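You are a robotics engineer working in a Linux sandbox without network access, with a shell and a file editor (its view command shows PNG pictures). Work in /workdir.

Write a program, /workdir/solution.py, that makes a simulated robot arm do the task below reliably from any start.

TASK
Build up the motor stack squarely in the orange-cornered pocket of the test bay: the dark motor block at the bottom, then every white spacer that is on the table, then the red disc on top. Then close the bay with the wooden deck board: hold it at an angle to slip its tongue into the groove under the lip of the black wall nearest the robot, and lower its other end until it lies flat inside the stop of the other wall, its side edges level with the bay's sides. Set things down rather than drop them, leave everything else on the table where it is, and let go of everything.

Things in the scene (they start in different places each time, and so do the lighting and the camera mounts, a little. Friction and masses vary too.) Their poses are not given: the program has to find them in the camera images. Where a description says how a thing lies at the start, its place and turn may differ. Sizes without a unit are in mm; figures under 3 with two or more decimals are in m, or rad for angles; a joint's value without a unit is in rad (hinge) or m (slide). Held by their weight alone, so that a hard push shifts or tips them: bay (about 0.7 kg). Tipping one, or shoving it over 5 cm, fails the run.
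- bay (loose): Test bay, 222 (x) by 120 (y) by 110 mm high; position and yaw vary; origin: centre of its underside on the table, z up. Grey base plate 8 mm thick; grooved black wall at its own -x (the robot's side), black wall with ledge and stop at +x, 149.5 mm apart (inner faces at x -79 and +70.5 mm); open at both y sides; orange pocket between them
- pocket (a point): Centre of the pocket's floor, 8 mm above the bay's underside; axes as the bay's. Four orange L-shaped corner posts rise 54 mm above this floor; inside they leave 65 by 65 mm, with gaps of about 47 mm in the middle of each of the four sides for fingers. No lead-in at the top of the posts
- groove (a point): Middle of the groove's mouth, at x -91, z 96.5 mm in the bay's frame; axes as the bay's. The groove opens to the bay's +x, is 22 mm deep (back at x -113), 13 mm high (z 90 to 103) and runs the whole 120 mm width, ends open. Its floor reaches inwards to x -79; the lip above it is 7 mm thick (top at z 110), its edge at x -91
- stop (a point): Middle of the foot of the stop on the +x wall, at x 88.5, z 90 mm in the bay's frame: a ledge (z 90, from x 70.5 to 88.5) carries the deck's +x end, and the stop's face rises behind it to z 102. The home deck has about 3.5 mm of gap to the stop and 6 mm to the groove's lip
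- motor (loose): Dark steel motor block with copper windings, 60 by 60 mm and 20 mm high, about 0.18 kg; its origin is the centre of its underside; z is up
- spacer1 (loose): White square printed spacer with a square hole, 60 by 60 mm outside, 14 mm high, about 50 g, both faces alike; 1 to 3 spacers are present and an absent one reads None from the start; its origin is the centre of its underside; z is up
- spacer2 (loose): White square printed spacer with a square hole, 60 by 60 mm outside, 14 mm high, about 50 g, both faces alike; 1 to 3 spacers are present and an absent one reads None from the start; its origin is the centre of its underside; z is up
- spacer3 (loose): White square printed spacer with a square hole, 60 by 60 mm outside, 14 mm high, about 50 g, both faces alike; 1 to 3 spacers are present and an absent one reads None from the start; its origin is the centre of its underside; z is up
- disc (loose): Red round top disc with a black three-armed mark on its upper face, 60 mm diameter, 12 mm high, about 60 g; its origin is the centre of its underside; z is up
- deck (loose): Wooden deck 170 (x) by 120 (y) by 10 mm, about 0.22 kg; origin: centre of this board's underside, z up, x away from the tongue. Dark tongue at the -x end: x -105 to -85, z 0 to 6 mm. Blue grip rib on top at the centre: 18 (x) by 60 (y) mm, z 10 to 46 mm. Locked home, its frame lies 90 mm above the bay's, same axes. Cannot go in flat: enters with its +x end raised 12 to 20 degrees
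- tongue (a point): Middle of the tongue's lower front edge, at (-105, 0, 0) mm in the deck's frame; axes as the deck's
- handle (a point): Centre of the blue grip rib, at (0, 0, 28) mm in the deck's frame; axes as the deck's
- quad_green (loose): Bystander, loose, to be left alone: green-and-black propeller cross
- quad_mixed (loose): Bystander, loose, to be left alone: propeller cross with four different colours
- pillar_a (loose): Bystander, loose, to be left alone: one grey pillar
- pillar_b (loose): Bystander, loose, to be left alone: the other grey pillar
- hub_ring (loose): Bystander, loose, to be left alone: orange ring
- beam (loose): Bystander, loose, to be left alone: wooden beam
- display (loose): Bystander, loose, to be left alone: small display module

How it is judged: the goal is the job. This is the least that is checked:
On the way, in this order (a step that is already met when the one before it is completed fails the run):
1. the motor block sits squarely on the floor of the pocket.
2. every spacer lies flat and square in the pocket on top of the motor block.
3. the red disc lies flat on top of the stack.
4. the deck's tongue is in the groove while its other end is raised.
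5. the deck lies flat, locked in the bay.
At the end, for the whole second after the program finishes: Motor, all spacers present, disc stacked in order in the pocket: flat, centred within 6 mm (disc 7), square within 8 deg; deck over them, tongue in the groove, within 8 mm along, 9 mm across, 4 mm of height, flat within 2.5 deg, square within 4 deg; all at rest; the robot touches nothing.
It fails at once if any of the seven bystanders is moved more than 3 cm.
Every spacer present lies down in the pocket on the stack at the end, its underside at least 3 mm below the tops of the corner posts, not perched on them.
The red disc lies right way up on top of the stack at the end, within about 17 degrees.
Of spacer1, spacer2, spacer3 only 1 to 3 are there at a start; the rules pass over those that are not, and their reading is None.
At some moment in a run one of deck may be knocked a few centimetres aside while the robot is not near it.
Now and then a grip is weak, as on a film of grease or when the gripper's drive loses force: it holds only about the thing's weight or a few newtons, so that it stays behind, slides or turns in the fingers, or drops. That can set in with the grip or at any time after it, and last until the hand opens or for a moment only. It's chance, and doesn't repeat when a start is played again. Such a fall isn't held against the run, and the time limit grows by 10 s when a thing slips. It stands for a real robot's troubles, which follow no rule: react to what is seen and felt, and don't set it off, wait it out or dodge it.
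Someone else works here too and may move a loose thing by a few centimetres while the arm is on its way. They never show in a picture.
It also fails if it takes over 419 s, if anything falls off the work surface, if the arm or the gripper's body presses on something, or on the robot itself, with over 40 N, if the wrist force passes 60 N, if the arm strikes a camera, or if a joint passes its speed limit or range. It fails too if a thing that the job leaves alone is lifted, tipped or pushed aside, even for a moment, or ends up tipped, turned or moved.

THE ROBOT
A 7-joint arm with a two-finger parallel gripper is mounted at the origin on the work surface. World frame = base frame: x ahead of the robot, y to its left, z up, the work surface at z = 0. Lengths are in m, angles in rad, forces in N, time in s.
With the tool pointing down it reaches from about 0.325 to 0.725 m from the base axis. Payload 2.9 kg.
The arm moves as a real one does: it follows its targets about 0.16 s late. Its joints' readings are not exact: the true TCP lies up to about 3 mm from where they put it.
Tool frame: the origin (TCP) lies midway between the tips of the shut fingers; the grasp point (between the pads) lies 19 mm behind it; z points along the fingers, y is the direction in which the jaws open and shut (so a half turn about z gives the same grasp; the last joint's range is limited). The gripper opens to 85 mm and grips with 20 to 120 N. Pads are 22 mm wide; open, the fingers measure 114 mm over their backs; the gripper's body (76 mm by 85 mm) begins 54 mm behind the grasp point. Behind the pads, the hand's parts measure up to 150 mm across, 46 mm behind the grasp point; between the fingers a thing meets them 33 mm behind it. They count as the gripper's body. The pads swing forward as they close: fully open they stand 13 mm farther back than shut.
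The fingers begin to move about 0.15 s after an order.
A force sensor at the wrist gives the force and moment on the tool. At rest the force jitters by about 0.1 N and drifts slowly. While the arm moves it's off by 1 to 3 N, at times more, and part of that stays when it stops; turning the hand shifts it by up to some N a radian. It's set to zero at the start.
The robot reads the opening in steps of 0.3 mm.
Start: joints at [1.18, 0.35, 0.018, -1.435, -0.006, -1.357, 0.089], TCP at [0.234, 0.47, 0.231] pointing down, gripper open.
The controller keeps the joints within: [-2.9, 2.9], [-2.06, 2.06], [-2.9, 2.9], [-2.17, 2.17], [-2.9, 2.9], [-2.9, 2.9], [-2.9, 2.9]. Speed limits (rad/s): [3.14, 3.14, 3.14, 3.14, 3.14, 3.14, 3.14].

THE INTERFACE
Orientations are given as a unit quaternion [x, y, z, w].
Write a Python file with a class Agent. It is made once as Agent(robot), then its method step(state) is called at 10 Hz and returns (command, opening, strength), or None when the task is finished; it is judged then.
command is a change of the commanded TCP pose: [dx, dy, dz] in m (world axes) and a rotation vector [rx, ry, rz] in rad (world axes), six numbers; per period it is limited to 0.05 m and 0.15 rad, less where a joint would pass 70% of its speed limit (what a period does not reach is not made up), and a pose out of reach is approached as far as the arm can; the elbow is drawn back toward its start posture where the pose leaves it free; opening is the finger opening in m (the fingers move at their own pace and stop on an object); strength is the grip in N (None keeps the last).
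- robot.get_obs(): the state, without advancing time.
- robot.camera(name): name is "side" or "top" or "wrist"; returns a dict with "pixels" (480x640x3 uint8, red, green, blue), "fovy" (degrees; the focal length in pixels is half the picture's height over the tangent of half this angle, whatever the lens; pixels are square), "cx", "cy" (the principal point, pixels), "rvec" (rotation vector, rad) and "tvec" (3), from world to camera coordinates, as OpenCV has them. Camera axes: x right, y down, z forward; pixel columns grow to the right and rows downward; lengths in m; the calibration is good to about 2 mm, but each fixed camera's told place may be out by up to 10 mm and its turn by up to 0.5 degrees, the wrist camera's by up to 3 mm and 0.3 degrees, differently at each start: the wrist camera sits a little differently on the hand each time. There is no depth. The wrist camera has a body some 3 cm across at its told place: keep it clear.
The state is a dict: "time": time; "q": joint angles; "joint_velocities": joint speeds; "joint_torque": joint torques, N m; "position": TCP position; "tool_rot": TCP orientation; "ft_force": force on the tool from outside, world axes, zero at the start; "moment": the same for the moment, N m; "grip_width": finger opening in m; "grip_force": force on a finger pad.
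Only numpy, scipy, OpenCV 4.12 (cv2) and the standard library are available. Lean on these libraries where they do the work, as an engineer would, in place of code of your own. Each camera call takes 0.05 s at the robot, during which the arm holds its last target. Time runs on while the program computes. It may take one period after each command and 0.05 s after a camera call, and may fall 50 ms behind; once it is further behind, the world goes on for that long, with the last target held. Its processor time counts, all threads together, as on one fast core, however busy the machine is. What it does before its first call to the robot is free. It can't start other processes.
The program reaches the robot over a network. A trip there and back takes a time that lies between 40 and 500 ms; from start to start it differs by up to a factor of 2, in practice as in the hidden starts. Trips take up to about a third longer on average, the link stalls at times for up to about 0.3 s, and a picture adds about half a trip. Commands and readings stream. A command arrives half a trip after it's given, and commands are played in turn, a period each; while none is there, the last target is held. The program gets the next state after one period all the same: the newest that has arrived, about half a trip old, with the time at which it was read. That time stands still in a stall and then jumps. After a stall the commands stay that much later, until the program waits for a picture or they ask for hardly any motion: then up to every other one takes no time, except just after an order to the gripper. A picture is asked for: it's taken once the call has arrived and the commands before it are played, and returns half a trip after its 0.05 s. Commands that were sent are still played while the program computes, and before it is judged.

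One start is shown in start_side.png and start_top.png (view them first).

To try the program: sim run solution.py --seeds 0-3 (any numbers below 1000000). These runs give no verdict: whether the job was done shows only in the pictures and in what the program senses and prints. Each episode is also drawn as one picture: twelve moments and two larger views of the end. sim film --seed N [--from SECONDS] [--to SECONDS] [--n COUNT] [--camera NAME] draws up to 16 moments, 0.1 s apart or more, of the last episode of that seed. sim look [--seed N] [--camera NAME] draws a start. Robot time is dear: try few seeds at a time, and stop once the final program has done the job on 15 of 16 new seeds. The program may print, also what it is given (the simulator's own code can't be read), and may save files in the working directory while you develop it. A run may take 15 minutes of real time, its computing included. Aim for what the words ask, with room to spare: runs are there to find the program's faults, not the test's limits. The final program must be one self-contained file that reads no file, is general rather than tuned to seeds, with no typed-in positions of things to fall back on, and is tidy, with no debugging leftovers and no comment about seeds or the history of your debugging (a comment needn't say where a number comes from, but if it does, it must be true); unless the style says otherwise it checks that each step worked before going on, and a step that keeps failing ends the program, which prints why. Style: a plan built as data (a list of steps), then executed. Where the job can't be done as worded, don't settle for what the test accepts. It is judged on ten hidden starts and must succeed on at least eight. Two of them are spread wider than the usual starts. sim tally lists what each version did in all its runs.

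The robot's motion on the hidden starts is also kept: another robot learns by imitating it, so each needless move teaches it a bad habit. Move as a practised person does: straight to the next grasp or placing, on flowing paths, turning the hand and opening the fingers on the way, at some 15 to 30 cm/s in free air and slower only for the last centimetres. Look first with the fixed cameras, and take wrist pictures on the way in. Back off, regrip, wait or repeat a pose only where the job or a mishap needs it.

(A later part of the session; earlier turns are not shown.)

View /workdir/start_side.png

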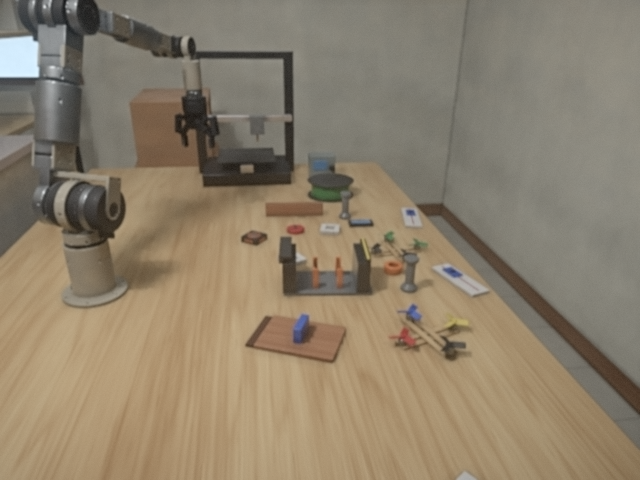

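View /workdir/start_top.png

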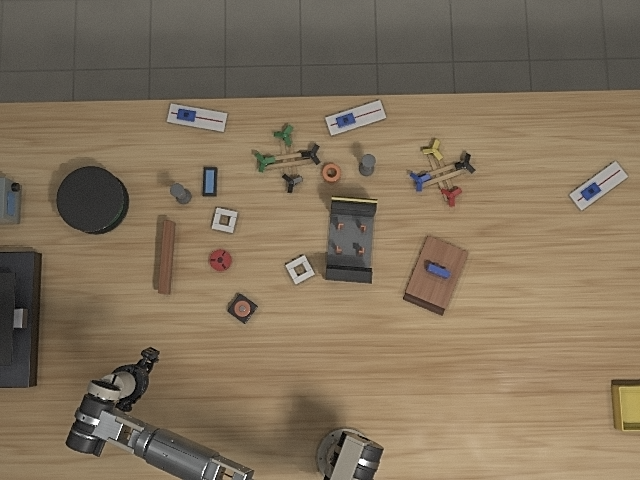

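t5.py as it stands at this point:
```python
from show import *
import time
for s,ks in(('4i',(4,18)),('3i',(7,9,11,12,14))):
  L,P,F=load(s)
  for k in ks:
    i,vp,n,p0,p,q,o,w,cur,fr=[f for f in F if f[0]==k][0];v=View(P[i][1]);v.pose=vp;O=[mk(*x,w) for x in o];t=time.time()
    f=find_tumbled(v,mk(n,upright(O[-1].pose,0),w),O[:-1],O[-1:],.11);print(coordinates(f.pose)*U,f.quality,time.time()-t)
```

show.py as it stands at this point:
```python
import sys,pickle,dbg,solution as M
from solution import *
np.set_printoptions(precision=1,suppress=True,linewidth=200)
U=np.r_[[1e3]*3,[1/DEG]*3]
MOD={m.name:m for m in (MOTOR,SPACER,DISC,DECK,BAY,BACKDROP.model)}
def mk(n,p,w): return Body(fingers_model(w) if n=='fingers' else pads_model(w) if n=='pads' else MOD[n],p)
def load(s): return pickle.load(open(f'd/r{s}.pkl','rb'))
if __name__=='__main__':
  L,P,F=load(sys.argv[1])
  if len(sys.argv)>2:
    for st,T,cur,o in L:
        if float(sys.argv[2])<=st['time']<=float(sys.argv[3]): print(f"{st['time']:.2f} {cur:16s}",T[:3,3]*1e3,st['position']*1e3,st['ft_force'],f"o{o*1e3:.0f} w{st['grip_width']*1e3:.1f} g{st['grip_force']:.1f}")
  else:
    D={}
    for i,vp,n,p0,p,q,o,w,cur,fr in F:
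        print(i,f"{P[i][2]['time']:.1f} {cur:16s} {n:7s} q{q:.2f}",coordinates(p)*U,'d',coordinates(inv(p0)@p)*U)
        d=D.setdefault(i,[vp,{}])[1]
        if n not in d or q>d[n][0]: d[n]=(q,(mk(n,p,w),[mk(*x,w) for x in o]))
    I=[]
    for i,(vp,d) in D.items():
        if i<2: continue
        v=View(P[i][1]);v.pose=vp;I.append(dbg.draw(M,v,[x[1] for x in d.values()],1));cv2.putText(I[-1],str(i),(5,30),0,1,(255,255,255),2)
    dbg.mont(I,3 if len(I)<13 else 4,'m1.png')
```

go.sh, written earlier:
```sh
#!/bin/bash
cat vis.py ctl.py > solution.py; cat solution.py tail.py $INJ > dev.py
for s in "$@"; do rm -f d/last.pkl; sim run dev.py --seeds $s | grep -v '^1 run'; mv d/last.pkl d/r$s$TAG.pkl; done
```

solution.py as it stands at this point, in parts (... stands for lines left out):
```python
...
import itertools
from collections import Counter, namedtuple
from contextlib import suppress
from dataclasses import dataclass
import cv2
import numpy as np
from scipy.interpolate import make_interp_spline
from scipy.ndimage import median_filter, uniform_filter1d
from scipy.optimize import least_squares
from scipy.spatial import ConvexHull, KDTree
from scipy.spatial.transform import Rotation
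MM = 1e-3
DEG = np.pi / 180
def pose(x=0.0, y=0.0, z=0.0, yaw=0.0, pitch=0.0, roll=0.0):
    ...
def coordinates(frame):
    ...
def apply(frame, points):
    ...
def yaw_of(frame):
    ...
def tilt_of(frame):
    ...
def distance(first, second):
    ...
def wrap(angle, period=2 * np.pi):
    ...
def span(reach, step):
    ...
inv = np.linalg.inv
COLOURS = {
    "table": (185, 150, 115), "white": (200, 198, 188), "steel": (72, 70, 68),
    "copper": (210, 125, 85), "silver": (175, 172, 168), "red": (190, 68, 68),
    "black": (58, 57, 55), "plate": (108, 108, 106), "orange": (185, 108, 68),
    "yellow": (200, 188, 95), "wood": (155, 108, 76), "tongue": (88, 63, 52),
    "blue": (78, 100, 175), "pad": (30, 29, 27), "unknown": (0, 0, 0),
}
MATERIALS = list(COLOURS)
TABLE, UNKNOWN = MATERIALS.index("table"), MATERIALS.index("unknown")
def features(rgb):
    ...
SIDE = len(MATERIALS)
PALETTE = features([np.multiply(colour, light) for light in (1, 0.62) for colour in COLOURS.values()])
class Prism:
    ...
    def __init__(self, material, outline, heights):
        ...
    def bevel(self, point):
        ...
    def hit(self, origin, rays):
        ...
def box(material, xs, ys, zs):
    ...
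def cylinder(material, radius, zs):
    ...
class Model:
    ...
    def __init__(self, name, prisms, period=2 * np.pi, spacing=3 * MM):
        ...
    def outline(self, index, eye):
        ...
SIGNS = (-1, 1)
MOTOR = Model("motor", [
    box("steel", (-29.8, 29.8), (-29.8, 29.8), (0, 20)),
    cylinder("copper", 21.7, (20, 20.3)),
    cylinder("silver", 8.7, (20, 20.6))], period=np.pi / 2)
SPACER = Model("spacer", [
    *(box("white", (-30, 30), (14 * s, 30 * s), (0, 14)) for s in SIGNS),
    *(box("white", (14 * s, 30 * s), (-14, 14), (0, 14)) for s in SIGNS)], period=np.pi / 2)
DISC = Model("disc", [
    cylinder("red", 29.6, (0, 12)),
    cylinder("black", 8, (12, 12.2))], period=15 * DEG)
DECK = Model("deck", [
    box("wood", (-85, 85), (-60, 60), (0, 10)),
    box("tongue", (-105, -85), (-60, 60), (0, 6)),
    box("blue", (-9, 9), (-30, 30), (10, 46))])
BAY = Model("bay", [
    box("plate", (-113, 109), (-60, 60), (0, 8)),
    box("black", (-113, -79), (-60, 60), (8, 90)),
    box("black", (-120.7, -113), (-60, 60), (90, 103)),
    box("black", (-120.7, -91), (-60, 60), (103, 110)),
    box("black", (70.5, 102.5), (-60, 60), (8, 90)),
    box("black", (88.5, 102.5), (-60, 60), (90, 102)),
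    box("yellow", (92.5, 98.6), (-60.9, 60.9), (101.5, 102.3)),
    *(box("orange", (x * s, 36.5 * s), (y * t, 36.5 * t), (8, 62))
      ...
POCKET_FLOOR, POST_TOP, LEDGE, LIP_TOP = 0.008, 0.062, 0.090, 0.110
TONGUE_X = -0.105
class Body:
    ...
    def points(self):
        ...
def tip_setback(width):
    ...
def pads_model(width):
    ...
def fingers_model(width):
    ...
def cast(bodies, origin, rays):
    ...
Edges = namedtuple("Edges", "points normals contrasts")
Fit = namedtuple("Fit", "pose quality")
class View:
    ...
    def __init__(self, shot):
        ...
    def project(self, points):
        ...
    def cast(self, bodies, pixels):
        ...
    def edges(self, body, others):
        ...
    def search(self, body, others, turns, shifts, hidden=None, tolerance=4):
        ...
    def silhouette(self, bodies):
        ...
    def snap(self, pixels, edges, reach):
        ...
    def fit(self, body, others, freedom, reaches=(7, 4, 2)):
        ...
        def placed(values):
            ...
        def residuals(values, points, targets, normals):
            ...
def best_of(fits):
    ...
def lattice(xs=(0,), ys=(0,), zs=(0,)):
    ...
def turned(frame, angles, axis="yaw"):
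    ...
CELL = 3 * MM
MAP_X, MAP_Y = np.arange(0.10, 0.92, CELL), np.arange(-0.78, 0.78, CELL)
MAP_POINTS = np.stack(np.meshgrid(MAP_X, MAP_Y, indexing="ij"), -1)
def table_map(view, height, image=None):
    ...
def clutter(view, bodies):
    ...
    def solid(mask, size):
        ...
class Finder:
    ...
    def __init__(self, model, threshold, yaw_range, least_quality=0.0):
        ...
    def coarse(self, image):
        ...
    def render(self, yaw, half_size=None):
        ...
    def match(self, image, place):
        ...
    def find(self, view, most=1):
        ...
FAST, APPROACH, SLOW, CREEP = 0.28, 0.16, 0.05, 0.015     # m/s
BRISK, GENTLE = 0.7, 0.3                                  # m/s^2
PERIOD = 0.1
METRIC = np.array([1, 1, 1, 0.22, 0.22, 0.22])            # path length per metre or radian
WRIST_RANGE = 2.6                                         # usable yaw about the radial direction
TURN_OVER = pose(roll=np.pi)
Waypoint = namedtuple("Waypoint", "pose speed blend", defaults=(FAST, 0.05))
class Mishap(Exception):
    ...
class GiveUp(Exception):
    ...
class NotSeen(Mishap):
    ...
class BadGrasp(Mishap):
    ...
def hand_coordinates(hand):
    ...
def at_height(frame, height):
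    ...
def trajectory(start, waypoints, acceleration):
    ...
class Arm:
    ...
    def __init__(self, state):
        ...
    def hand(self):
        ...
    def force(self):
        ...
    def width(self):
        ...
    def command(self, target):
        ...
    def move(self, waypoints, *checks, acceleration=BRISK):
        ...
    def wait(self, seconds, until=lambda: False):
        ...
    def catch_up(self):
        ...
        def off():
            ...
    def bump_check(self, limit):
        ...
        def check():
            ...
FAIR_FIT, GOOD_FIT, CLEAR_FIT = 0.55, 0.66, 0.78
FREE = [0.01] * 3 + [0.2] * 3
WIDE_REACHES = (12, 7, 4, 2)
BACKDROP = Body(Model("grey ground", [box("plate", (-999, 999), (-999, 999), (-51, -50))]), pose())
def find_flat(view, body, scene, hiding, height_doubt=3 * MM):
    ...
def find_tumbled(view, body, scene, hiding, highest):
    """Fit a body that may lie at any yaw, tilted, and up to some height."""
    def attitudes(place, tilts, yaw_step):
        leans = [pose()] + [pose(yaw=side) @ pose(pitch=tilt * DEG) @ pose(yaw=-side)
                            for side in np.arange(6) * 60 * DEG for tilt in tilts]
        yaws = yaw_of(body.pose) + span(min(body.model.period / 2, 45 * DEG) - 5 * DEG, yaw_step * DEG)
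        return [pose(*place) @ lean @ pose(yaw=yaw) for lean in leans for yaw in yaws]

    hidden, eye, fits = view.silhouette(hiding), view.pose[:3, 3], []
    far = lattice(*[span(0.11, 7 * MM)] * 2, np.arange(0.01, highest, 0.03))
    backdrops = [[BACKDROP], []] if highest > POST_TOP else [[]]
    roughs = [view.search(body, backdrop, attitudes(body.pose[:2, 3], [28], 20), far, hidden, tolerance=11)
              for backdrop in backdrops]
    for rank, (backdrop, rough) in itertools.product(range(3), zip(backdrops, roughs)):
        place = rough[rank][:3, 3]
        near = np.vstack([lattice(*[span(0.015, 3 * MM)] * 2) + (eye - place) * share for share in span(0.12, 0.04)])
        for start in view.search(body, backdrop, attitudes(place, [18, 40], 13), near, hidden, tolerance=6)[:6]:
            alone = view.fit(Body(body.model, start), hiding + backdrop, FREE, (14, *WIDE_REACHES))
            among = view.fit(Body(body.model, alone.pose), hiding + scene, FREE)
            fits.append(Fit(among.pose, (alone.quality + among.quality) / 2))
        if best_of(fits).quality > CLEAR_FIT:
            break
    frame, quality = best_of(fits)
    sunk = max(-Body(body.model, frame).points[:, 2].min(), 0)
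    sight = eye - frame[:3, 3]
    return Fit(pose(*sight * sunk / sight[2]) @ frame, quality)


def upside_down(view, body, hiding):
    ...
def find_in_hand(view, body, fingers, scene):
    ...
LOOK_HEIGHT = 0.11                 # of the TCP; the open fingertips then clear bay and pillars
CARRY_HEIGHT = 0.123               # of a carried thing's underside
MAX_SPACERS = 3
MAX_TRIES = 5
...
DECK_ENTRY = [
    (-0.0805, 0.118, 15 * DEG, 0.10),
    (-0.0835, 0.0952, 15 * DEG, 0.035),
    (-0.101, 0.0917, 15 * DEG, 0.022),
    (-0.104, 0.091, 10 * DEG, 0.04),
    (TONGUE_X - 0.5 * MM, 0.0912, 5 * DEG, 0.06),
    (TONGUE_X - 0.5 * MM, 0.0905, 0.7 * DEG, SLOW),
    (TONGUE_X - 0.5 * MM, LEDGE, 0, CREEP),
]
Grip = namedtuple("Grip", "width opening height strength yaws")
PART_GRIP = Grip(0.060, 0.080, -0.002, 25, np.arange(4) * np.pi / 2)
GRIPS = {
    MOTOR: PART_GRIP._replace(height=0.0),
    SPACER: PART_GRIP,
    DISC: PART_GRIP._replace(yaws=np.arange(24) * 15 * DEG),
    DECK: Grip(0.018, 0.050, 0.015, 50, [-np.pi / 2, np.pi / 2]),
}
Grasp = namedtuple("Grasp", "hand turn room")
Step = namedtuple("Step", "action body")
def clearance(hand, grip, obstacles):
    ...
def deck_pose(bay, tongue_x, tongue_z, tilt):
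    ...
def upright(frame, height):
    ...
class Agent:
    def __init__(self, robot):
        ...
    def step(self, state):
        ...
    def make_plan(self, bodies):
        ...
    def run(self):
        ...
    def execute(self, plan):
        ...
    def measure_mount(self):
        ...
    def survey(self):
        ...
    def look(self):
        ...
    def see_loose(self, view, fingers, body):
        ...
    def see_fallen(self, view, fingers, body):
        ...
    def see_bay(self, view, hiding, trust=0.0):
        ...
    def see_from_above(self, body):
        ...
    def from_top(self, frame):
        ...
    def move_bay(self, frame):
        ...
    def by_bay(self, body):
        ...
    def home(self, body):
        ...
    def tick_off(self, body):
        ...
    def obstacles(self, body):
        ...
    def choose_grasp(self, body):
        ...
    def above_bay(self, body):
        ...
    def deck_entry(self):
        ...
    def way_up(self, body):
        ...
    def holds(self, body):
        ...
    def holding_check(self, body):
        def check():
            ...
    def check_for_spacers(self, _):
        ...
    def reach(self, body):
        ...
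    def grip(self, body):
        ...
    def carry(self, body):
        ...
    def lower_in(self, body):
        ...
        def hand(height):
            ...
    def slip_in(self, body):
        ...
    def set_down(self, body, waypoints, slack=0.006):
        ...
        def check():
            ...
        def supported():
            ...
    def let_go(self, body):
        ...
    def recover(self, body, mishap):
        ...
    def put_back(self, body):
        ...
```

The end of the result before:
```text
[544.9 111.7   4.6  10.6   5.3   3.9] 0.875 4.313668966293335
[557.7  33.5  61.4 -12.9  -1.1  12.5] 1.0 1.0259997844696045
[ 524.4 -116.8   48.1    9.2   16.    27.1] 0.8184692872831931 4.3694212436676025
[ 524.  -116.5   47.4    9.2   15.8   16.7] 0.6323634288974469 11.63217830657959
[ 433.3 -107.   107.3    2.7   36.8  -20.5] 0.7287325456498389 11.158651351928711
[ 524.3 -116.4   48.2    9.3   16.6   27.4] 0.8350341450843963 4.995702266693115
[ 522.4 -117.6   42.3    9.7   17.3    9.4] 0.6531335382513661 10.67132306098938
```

```bash
cd /workdir; python3 - <<'E'
s=open('ctl.py').read()
a=s.index('    hidden, eye, fits =');b=s.index('    frame, quality = best_of(fits)')
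s=s[:a]+'''    def refine(start, backdrop):
        alone = view.fit(Body(body.model, start), hiding + backdrop, FREE, WIDE_REACHES)
        result = Body(body.model, alone.pose)
        if alone.quality < 0.45 or len(view.edges(result, hiding).points) < 110:
            return alone._replace(quality=alone.quality / 2)
        among = view.fit(result, hiding + scene, FREE)
        return Fit(among.pose, (alone.quality + among.quality) / 2)

    hidden, eye, fits = view.silhouette(hiding), view.pose[:3, 3], []
    far = lattice(*[span(0.11, 7 * MM)] * 2, np.arange(0.01, highest, 0.03))
    backdrops = [[BACKDROP], []] if highest > POST_TOP else [[]]
    for backdrop in backdrops:
        roughs = view.search(body, backdrop, attitudes(body.pose[:2, 3], [28], 20), far, hidden, tolerance=11)
        for rough in roughs[:3]:
            place = rough[:3, 3]
            near = np.vstack([lattice(*[span(0.015, 3 * MM)] * 2) + (eye - place) * share
                              for share in span(0.12, 0.04)])
            starts = view.search(body, backdrop, attitudes(place, [18, 36], 13), near, hidden, tolerance=6)
            best = best_of(refine(start, backdrop) for start in starts[:5])
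            nudged = [frame for axis in ("pitch", "roll") for frame in turned(best.pose, (-0.25, 0.25), axis)]
            fits += [best, *(refine(start, backdrop) for start in nudged)]
            if best_of(fits).quality > CLEAR_FIT:
                break
'''+s[b:]
open('ctl.py','w').write(s)
E
cat vis.py ctl.py > solution.py;OMP_NUM_THREADS=1 python3 t5.py
INJ=inj.py TAG=j ./go.sh 3 | cut -c1-200; python3 show.py 3j > o.txt
```

View /workdir/m1.png

```text
[545.1 112.    3.8   9.9   3.2   4.2] 0.9035342717258261 6.126967430114746
[557.8  33.5  61.5 -12.9  -1.1  12.5] 0.996031746031746 1.714667797088623
[ 524.4 -116.8   48.1    9.2   16.    27.1] 0.8246042566083466 5.79344916343689
[ 524.3 -116.8   48.     9.2   16.    27. ] 0.8155604278785462 5.751925468444824
[ 524.2 -116.8   47.9    9.2   16.2   26.9] 0.8034616412723871 5.6582512855529785
[ 524.3 -116.4   48.2    9.3   16.5   27.3] 0.834192372771053 5.786565065383911
[ 524.3 -116.5   48.2    9.4   16.4   27.2] 0.8383797158380736 5.990466833114624
seed 3: ran (122.21 s, 40.85 s of it while the program computed)
  peaks (forces smoothed over 0.04 s; joint_speed as a share of its limit): {'wrist_N': 19.02, 'joint_speed': 0.36}; upsets: ['motor was moved 25 mm at 2.8 s', 'deck knocked at 39.0 s']
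  printed:
    DROP ('carry:spacer', 'd<.04') 22.0
    Mishap at 23.1 s in carry (spacer): it slipped out of the fingers
    DROP ('carry:disc', 'd<.04') 49.0
    Mishap at 50.1 s in carry (disc): it slipped out of the fingers
    DROP ('carry:deck', 'd<.08') 68.3
    Mishap at 69.6 s in carry (deck): it slipped out of the fingers
    Mishap at 71.4 s in reach (deck): it is not where it fell
    Mishap at 87.4 s in reach (deck): it is not where it fell
    Mishap at 100.5 s in reach (deck): it is not where it fell
    Mishap at 113.8 s in reach (deck): it is not where it fell
    Stopped: 5 tries failed, the last in reach (deck): it is not where it fell
seed 3 drawn, picture: /workdir/pics/film_15_3.png
```

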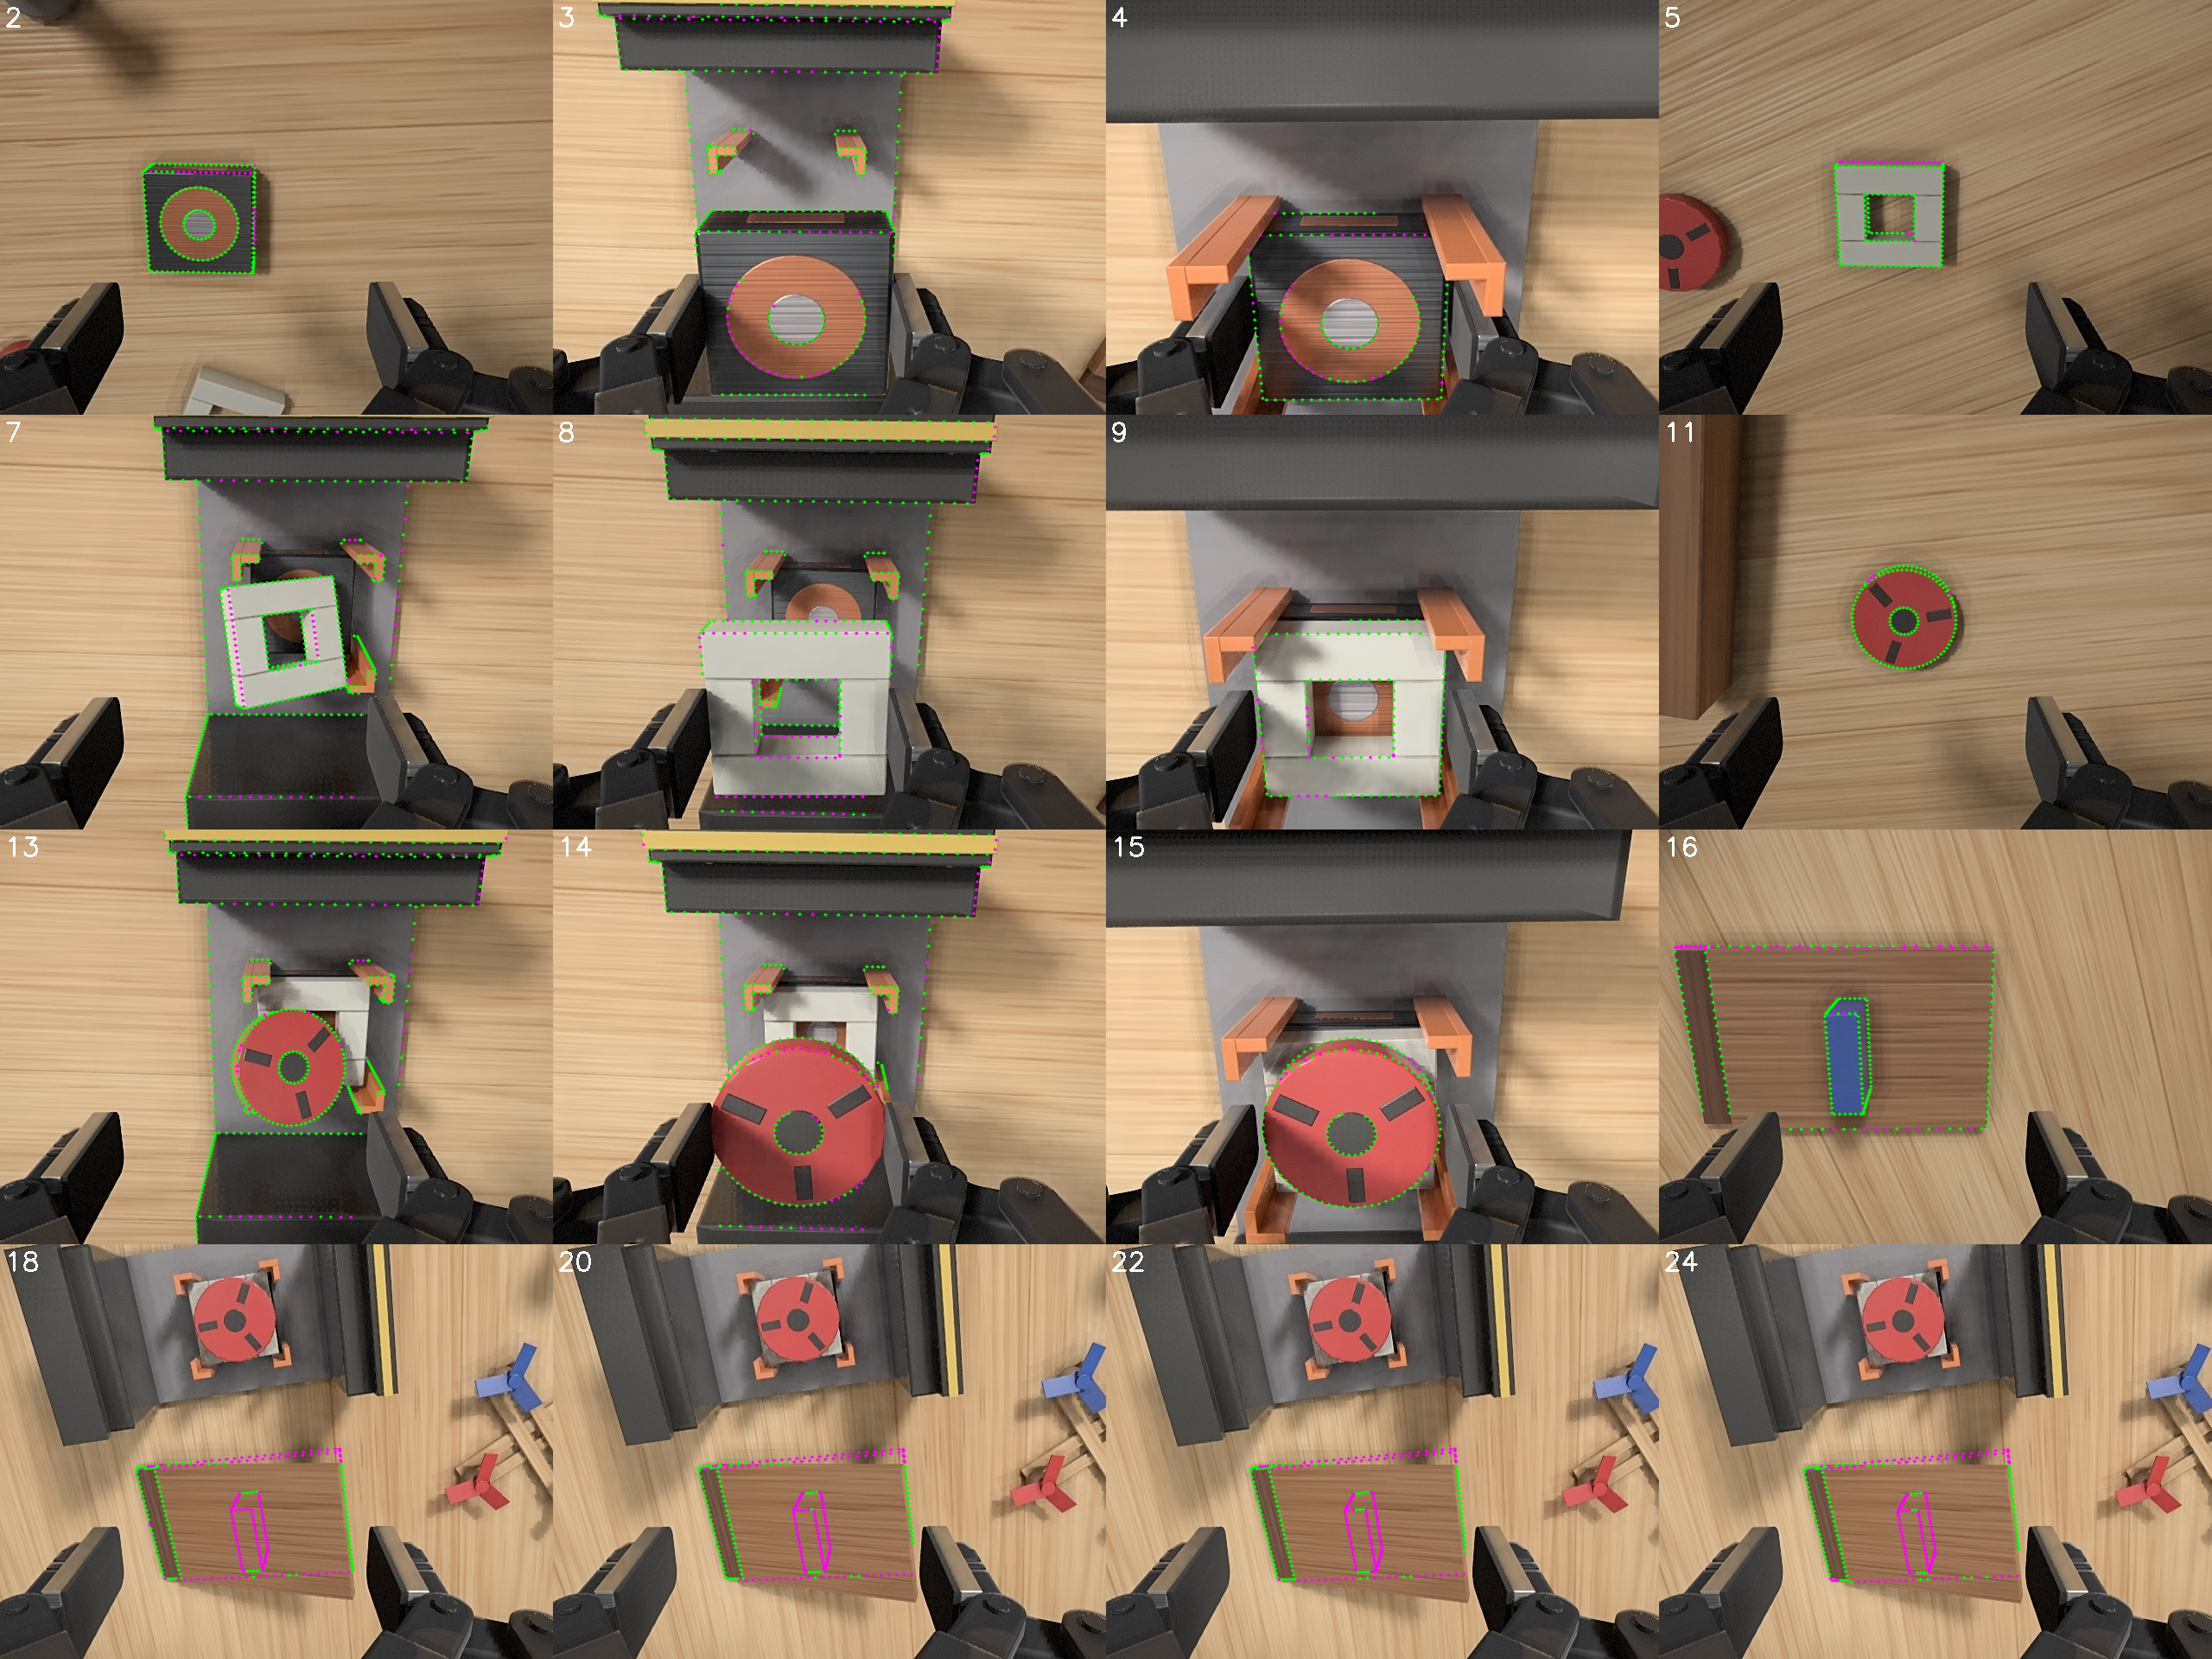

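```bash
cd /workdir; echo "[('lower_in:motor','z<.1'),('slip_in:deck','z<.172'),('slip_in:deck','len(_todo)==1 and z<.126 and s.arm.width>.015')]" > inj.txt
INJ=inj.py TAG=j ./go.sh 6 | cut -c1-200; python3 show.py 6j > o.txt
```

View /workdir/m1.png

```text
seed 6: ran (130.15 s, 32.8 s of it while the program computed)
  peaks (forces smoothed over 0.04 s; joint_speed as a share of its limit): {'wrist_N': 51.77, 'joint_speed': 0.45}; upsets: ['deck knocked at 8.6 s']
  printed:
    DROP ('lower_in:motor', 'z<.1') 9.7
    Mishap at 10.5 s in lower_in (motor): it slipped out of the fingers
    Mishap at 20.4 s in carry (motor): it has slid or turned in the fingers
    Mishap at 33.9 s in carry (motor): it has slid or turned in the fingers
    DROP ('slip_in:deck', 'z<.172') 75.0
    Mishap at 75.9 s in slip_in (deck): it slipped out of the fingers
    Mishap at 90.7 s in grip (deck): it lay askew, so the grasp is not exact
    Mishap at 103.3 s in grip (deck): it lay askew, so the grasp is not exact
    DROP ('slip_in:deck', 'len(_todo)==1 and z<.126 and s.arm.width>.015') 121.9
    Mishap at 122.7 s in slip_in (deck): the hand met something on its way
    Mishap at 128.6 s in slip_in (deck): the hand met something on its way
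    Stopped: 5 tries failed, the last in slip_in (deck): the hand met something on its way
seed 6 drawn, picture: /workdir/pics/film_16_6.png
```

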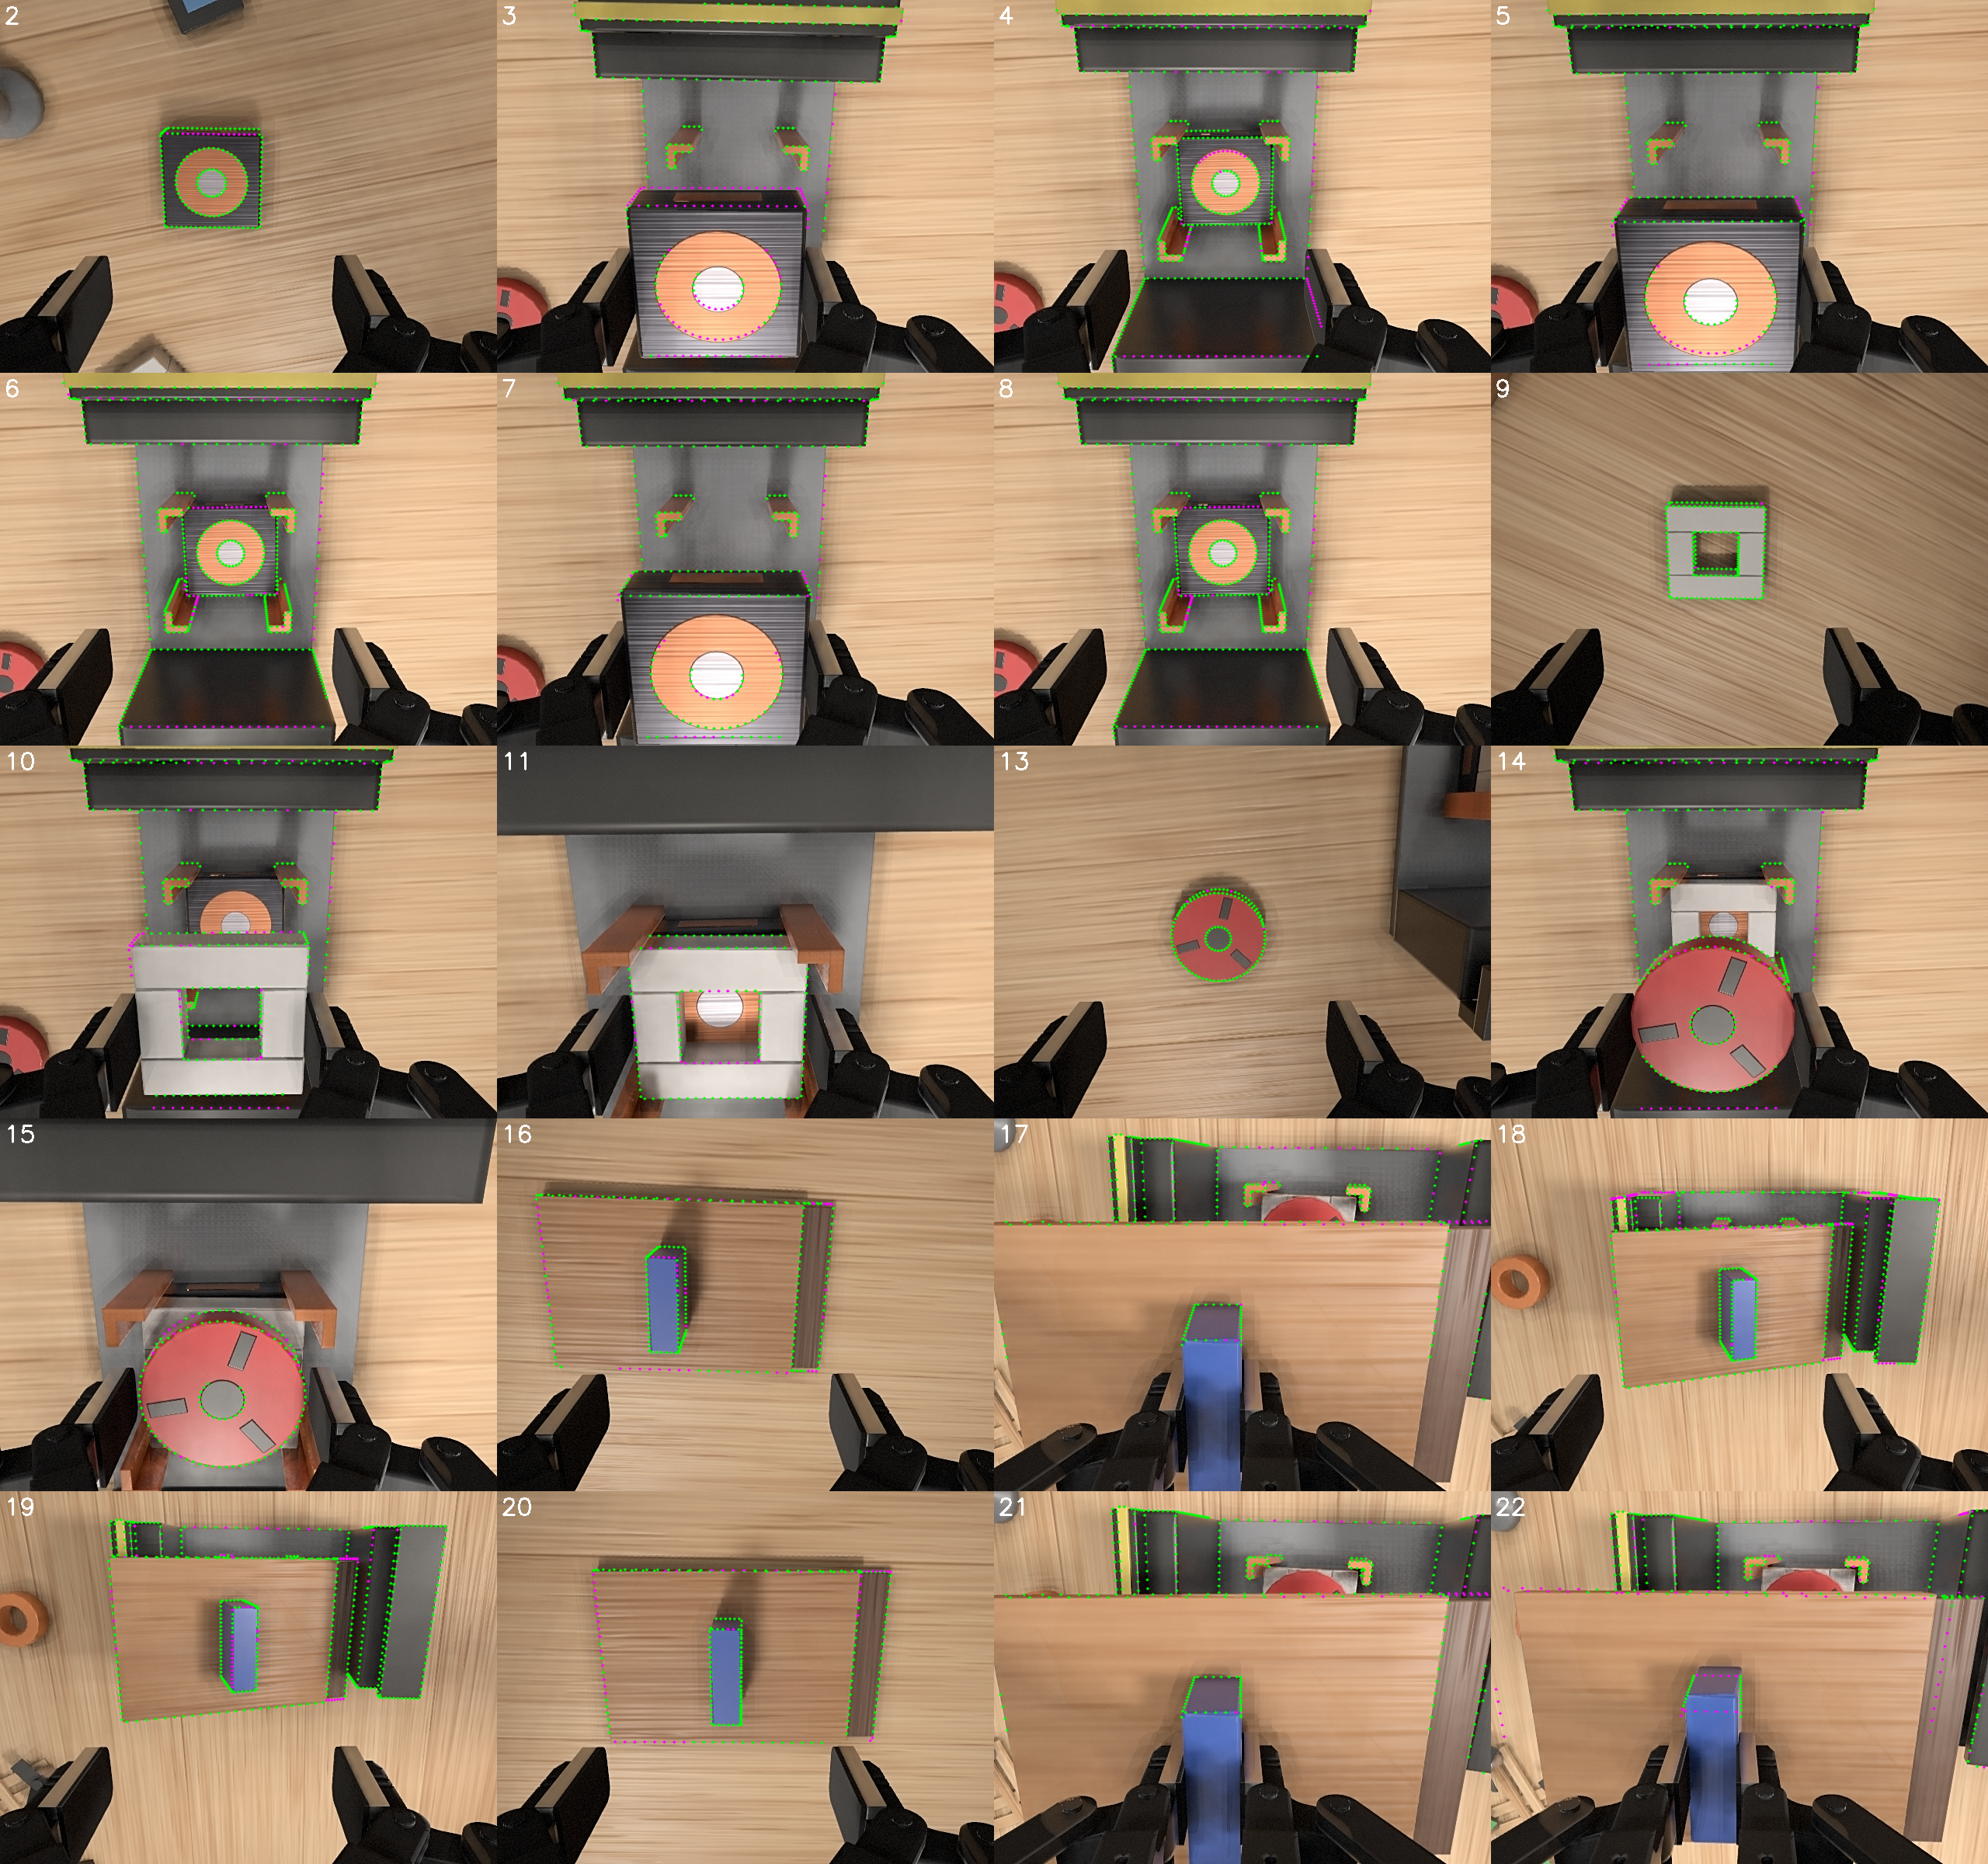

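```bash
cd /workdir; grep -E "^(3|22) " o.txt; for i in 4 6 8; do grep -E "^$i .*motor +q" o.txt | sort -k5 | tail -2;grep -E "^$i .*motor +q" o.txt | tail -1; done; python3 show.py 6j 19.5 27 | cut -c1-130 | awk 'NR%3==0';python3 show.py 6j 89.5 94 | cut -c1-130 | awk 'NR%2==0';python3 show.py 6j 121.8 124 | cut -c1-130
```

```text
3 9.0 carry:motor      bay     q0.96 [523.7 -34.6   1.3  -3.5   0.    0. ] d [ 1.7  0.1  1.3 -0.7  0.   0. ]
3 9.0 carry:motor      bay     q0.94 [523.7 -34.5   1.5  -3.5   0.    0. ] d [-0.8 -3.   1.5  4.2  0.   0. ]
3 9.0 carry:motor      motor   q0.73 [528.3 -29.4 124.   -2.7   0.2  -0.2] d [ 1.1  0.1  0.  -0.3  0.   0. ]
3 9.0 carry:motor      motor   q0.71 [527.4 -29.2 122.6  -2.   -2.2  -0.2] d [ 0.2  0.3 -1.4  0.5 -2.4  0. ]
22 126.2 carry:deck       bay     q0.85 [521.5 -35.3   0.   -3.2   0.    0. ] d [-0.1  0.2  0.  -0.1  0.   0. ]
22 126.2 carry:deck       bay     q0.82 [521.7 -34.6   0.   -3.6   0.    0. ] d [-2.2 -5.5  0.   4.5  0.   0. ]
22 126.2 carry:deck       deck    q0.56 [545.2  -3.9 163.4  -4.  -15.1   0.5] d [-0.3 -0.8  0.  -1.3  0.   0. ]
22 126.2 carry:deck       deck    q0.54 [545.   -3.6 160.6  -3.  -15.1   5. ] d [-1.3 -0.6 -2.7 -0.4  0.   4.8]
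22 126.2 carry:deck       deck    q0.53 [547.1  -3.1 154.6  -3.1 -15.1   3.1] d [-0.8 -0.3 -3.  -0.4  0.  -3.2]
22 126.2 carry:deck       deck    q0.55 [547.3  -3.1 154.3  -3.1 -15.2   2.5] d [-0.7  1.   4.8 -0.4  0.   8.3]
22 126.2 carry:deck       deck    q0.56 [547.3  -3.1 154.2  -3.1 -15.1   2.8] d [-0.8  0.   0.6 -0.4  0.   2.6]
22 126.2 carry:deck       deck    q0.42 [546.7  -2.6 158.   -3.  -15.   14.4] d [-0.4  0.6  0.3 -0.4  0.   2.2]
4 12.5 reach:motor      motor   q0.90 [524.5 -35.3   5.8  -3.1  -3.4   1.3] d [  4.3   0.5   1.2  -0.4 -13.3   1.8]
4 12.5 reach:motor      motor   q0.90 [524.5 -35.3   5.9  -3.1  -3.5   1.4] d [  4.3   0.    0.9   0.  -13.7   0.3]
4 12.5 reach:motor      motor   q0.90 [524.4 -35.3   5.6  -3.1  -3.4   1.4] d [ 0.7 -0.6 -2.4  0.4 -3.4  1.4]
6 26.3 reach:motor      motor   q0.85 [524.2 -35.3   5.2  -2.7  -4.1   0. ] d [ 4.9  0.1  8.2 -1.7 -9.3  3.8]
6 26.3 reach:motor      motor   q0.85 [524.2 -35.5   5.2  -2.5  -4.1  -0.4] d [ 1.   0.3 -1.7  8.  -5.8  0.1]
6 26.3 reach:motor      motor   q0.80 [524.1 -35.3   5.   -2.7  -4.   -0.1] d [ 1.2 -0.4 -3.   0.6 -4.  -0.1]
8 39.7 reach:motor      motor   q0.85 [523.5 -33.7   6.3  -2.4  -0.8   1.2] d [ 3.2 -0.3  4.5 -2.5 -6.7  0.1]
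8 39.7 reach:motor      motor   q0.86 [523.3 -33.6   6.2  -2.4  -0.7   1.3] d [-0.4  1.3  1.2 -0.5  3.4  4. ]
8 39.7 reach:motor      motor   q0.85 [523.4 -33.9   6.6  -2.2  -0.4   0.6] d [ 1.2  1.1 -1.4  0.8 -0.4  0.6]
19.80 carry:motor      [524.7 -34.4 124.6] [522.4 -34.9  99.6] [ 0.8 -0.2 -1.5] o0 w59.4 g28.0
20.74 recover:motor    [523.9 -35.5 113.4] [525.  -35.9 125.8] [ 0.  -0.2 -1.7] o0 w59.4 g28.0
21.05 recover:motor    [523.7 -35.7  72.7] [526.3 -35.3 125.8] [-0.2 -0.6 -1.9] o0 w59.4 g28.0
21.38 recover:motor    [523.7 -35.7  37.8] [525.3 -35.2 103.2] [ 0.7  0.3 -1.4] o0 w59.4 g28.0
21.68 recover:motor    [523.7 -35.7  32.5] [524.5 -36.1  61. ] [ 0.2  0.3 -2. ] o0 w59.4 g28.0
21.96 recover:motor    [523.7 -35.7  26.9] [524.  -36.8  37.3] [-0.1  0.5 -2.2] o0 w59.4 g28.0
22.28 recover:motor    [523.7 -35.7  19.7] [524.2 -36.5  31.6] [-0.1 -0.  -1.6] o0 w59.4 g28.0
22.58 recover:motor    [523.7 -35.7  12.5] [524.  -36.3  25. ] [-0.1 -0.  -1.9] o0 w59.4 g28.0
22.87 recover:motor    [523.7 -35.7   5.4] [523.9 -36.2  18.2] [ 0.   0.3 -1.6] o0 w59.4 g28.0
23.18 recover:motor    [523.7 -35.7   1.7] [524.  -36.2  10.8] [-0.1 -0.5 -1.8] o0 w59.4 g28.0
23.49 recover:motor    [523.7 -35.7   1.7] [523.9 -36.2   4. ] [-0.2 -0.2 -1.7] o0 w59.4 g28.0
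23.78 recover:motor    [523.7 -35.7   1.2] [523.9 -36.6   2.1] [-0.  -0.3 -1.6] o0 w59.4 g28.0
24.09 recover:motor    [523.7 -35.7   0.4] [523.9 -36.9   1.9] [ 0.1 -0.4 -1.9] o0 w59.4 g28.0
24.39 recover:motor    [523.7 -35.7   0.2] [524.  -36.9   1.7] [-0.1  0.1  3. ] o80 w59.4 g30.6
24.69 reach:motor      [523.7 -35.7   1.3] [524.  -36.9   1.7] [-0.3 -0.   8.4] o80 w59.4 g33.8
24.99 reach:motor      [523.7 -35.7  33.7] [523.5 -36.6   0.2] [ 0.2 -0.3  0.1] o80 w79.9 g0.0
25.28 reach:motor      [523.7 -35.7 105.1] [521.5 -36.2   2. ] [ 0.2  0.  -0.1] o80 w79.9 g0.0
25.55 reach:motor      [524.1 -36.2 135.6] [521.3 -36.8  42.2] [ 0.6 -0.5 -0.2] o80 w79.9 g0.0
25.88 reach:motor      [524.3 -36.6 134.3] [522.3 -36.1 112.4] [ 0.1 -0.2  0.6] o71 w79.9 g0.0
89.62 reach:deck       [540.  -12.7  99.5] [536.9 -14.7 110. ] [0.1 0.1 0.3] o50 w49.9 g0.0
89.82 reach:deck       [540.7 -12.7  97.3] [538.5 -14.4 104.9] [-0.4  0.2 -0. ] o50 w49.9 g0.0
90.00 grip:deck        [540.9 -12.7  96.9] [539.6 -13.9 101.8] [-0.2 -0.2 -0.2] o0 w49.9 g0.0
90.21 grip:deck        [540.9 -12.7  96.9] [540.5 -13.6  98.9] [-0.2 -0.  -0. ] o0 w49.9 g0.0
90.39 grip:deck        [540.9 -12.7  96.9] [540.9 -13.5  97.5] [-0.1 -0.2  0.1] o0 w49.9 g0.0
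90.58 grip:deck        [540.9 -12.7  96.9] [541.  -13.4  97.1] [-0.3 -0.  -0.2] o0 w29.1 g0.0
90.82 recover:deck     [540.  -11.5 102.2] [541.1 -13.4  97.2] [-0.8 -0.3  2.9] o0 w17.2 g50.7
91.01 recover:deck     [536.1  -5.9 127.7] [541.  -13.3  97.1] [-0.2  0.2  1.3] o0 w17.8 g12.4
91.22 recover:deck     [530.1   0.8 166. ] [540.5 -13.3  96.9] [ 0.3 -0.5 -0.7] o0 w17.8 g11.9
91.41 recover:deck     [527.5 -10.  183.9] [536.6 -13.6 107.6] [ 2.6  0.1 -0.6] o0 w17.8 g8.5
91.58 reach:deck       [527.8 -24.2 185.1] [531.9  -7.  134.7] [ 0.2 -0.1  0. ] o80 w7.4 g0.0
91.82 reach:deck       [527.8 -24.  199.2] [527.4  -3.9 171.1] [-1.3 -0.4  0.8] o80 w0.0 g0.0
91.98 reach:deck       [529.3 -21.7 231.7] [525.9 -18.5 180.2] [ 0.1 -0.5 -0.1] o80 w0.0 g0.0
92.22 reach:deck       [533.6 -14.7 249.2] [525.8 -27.9 188.4] [ 0.3 -0.5  0.3] o80 w25.8 g0.0
92.39 reach:deck       [537.   -9.1 250. ] [527.7 -18.2 208.3] [-0.7  0.2 -0.9] o80 w52.0 g0.0
92.60 reach:deck       [537.8  -7.9 250. ] [530.7 -19.2 240.2] [-0.6 -0.5  0.5] o80 w79.6 g0.0
121.83 slip_in:deck     [518.1 -35.4 127.7] [522.5 -36.2 134.6] [-0.4 -0.2 -1.9] o0 w17.2 g51.5
121.93 slip_in:deck     [518.1 -35.4 125.9] [521.5 -36.2 134.2] [-0.3 -0.3 -2.6] o0 w17.2 g51.5
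122.03 slip_in:deck     [518.3 -35.4 123.9] [519.5 -36.2 133.5] [-0.2  0.3 -2.4] o0 w17.2 g51.5
122.14 slip_in:deck     [518.5 -35.5 121.6] [516.4 -36.3 131.8] [-0.4 -0.4 -2.5] o0 w17.2 g51.5
122.23 slip_in:deck     [518.8 -35.5 119.3] [517.  -36.4 130.6] [ 0.1 -0.4 -2.2] o0 w17.2 g51.5
122.32 slip_in:deck     [519.2 -35.5 116.9] [517.5 -36.4 129. ] [ 0.  -0.5 -2. ] o0 w17.2 g51.5
122.40 slip_in:deck     [519.5 -35.5 114.6] [518.3 -36.6 127.7] [-0.  -0.3  0.2] o0 w20.8 g0.0
122.51 slip_in:deck     [519.9 -35.5 112.3] [518.7 -36.7 125.5] [-0.1  0.   0.2] o0 w21.1 g0.1
122.62 slip_in:deck     [520.3 -35.6 110.1] [518.9 -36.8 122.8] [ 0.  -0.2  0.4] o0 w21.1 g0.0
122.74 recover:deck     [520.2 -35.6 110.6] [519.7 -36.8 121.9] [-7.3  0.4 18.9] o0 w17.2 g47.9
122.84 recover:deck     [520.1 -35.5 111.7] [521.2 -37.  121.8] [-9.6  0.7 27.6] o0 w17.2 g47.1
122.94 recover:deck     [519.8 -35.5 113.5] [522.  -37.1 121.5] [-11.6   1.8  34.1] o0 w16.9 g48.9
123.04 recover:deck     [519.5 -35.5 115.6] [523.  -37.3 121.2] [-12.    2.7  35.4] o0 w16.9 g49.4
123.12 recover:deck     [519.2 -35.5 117.7] [523.1 -37.4 121. ] [-17.    4.5  50.1] o0 w16.9 g49.5
123.24 recover:deck     [518.9 -35.5 119.7] [523.3 -37.4 120.9] [-16.5   4.4  48.4] o0 w16.9 g50.2
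123.33 recover:deck     [518.6 -35.5 121.8] [523.2 -37.4 120.9] [-13.6   3.7  43.4] o0 w16.9 g49.9
123.43 recover:deck     [518.3 -35.4 123.9] [523.3 -37.4 121. ] [-10.2   2.7  36.7] o0 w16.9 g51.6
123.54 recover:deck     [518.2 -35.4 126. ] [523.3 -37.4 121.2] [-5.6  0.5 26.1] o0 w16.9 g54.3
123.62 recover:deck     [518.  -35.4 128.1] [523.3 -37.5 121.3] [-1.6 -1.3 18. ] o0 w16.9 g56.9
123.73 recover:deck     [518.  -35.4 130.2] [523.3 -37.5 121.5] [ 2.  -0.5 12. ] o0 w16.9 g60.7
123.83 recover:deck     [518.8 -35.5 132.3] [522.9 -37.5 123. ] [ 1.8 -1.  12.7] o0 w16.9 g61.2
123.92 recover:deck     [521.1 -35.6 134.1] [522.3 -37.5 124.8] [ 0.7 -0.9 12.2] o0 w16.9 g61.3
```

```bash
cd /workdir; cat > t6.py <<'E'
from show import *
L,P,F=load('6j')
i,vp,n,p0,p,q,o,w,cur,fr=[f for f in F if f[0]==22 and f[2]=='deck'][0];v=View(P[i][1]);v.pose=vp;O=[mk(*x,w) for x in o];I=[]
for z in (0,-5,-10,-15,-20,-25):
    hand=O[0].pose; st=v.search(mk(n,p0,w),O,[p0@pose(z=z*MM)],lattice(span(.02,MM))@hand[:3,:3].T)[0]
    f=v.fit(mk(n,st,w),O,[.005]*3+[.02,0,.2],WIDE_REACHES);print(z,coordinates(inv(p0)@f.pose)*U,f.quality)
E
python3 t6.py
```

```text
0 [-1.3 -0.6 -2.6 -0.4  0.   4.8] 0.5367647058823529
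-5 [-0.7 -0.1 -8.9 -0.6  0.   2.9] 0.5133333333333333
-10 [-0.7 -0.1 -8.9 -0.6  0.   2.9] 0.52
-15 [-0.7 -0.1 -8.9 -0.6 -0.   2.9] 0.54
-20 [ -0.8   1.  -23.   -0.4   0.   -1.1] 0.5897435897435898
-25 [ -0.8   1.  -23.2  -0.4   0.   -1.2] 0.6153846153846154
```

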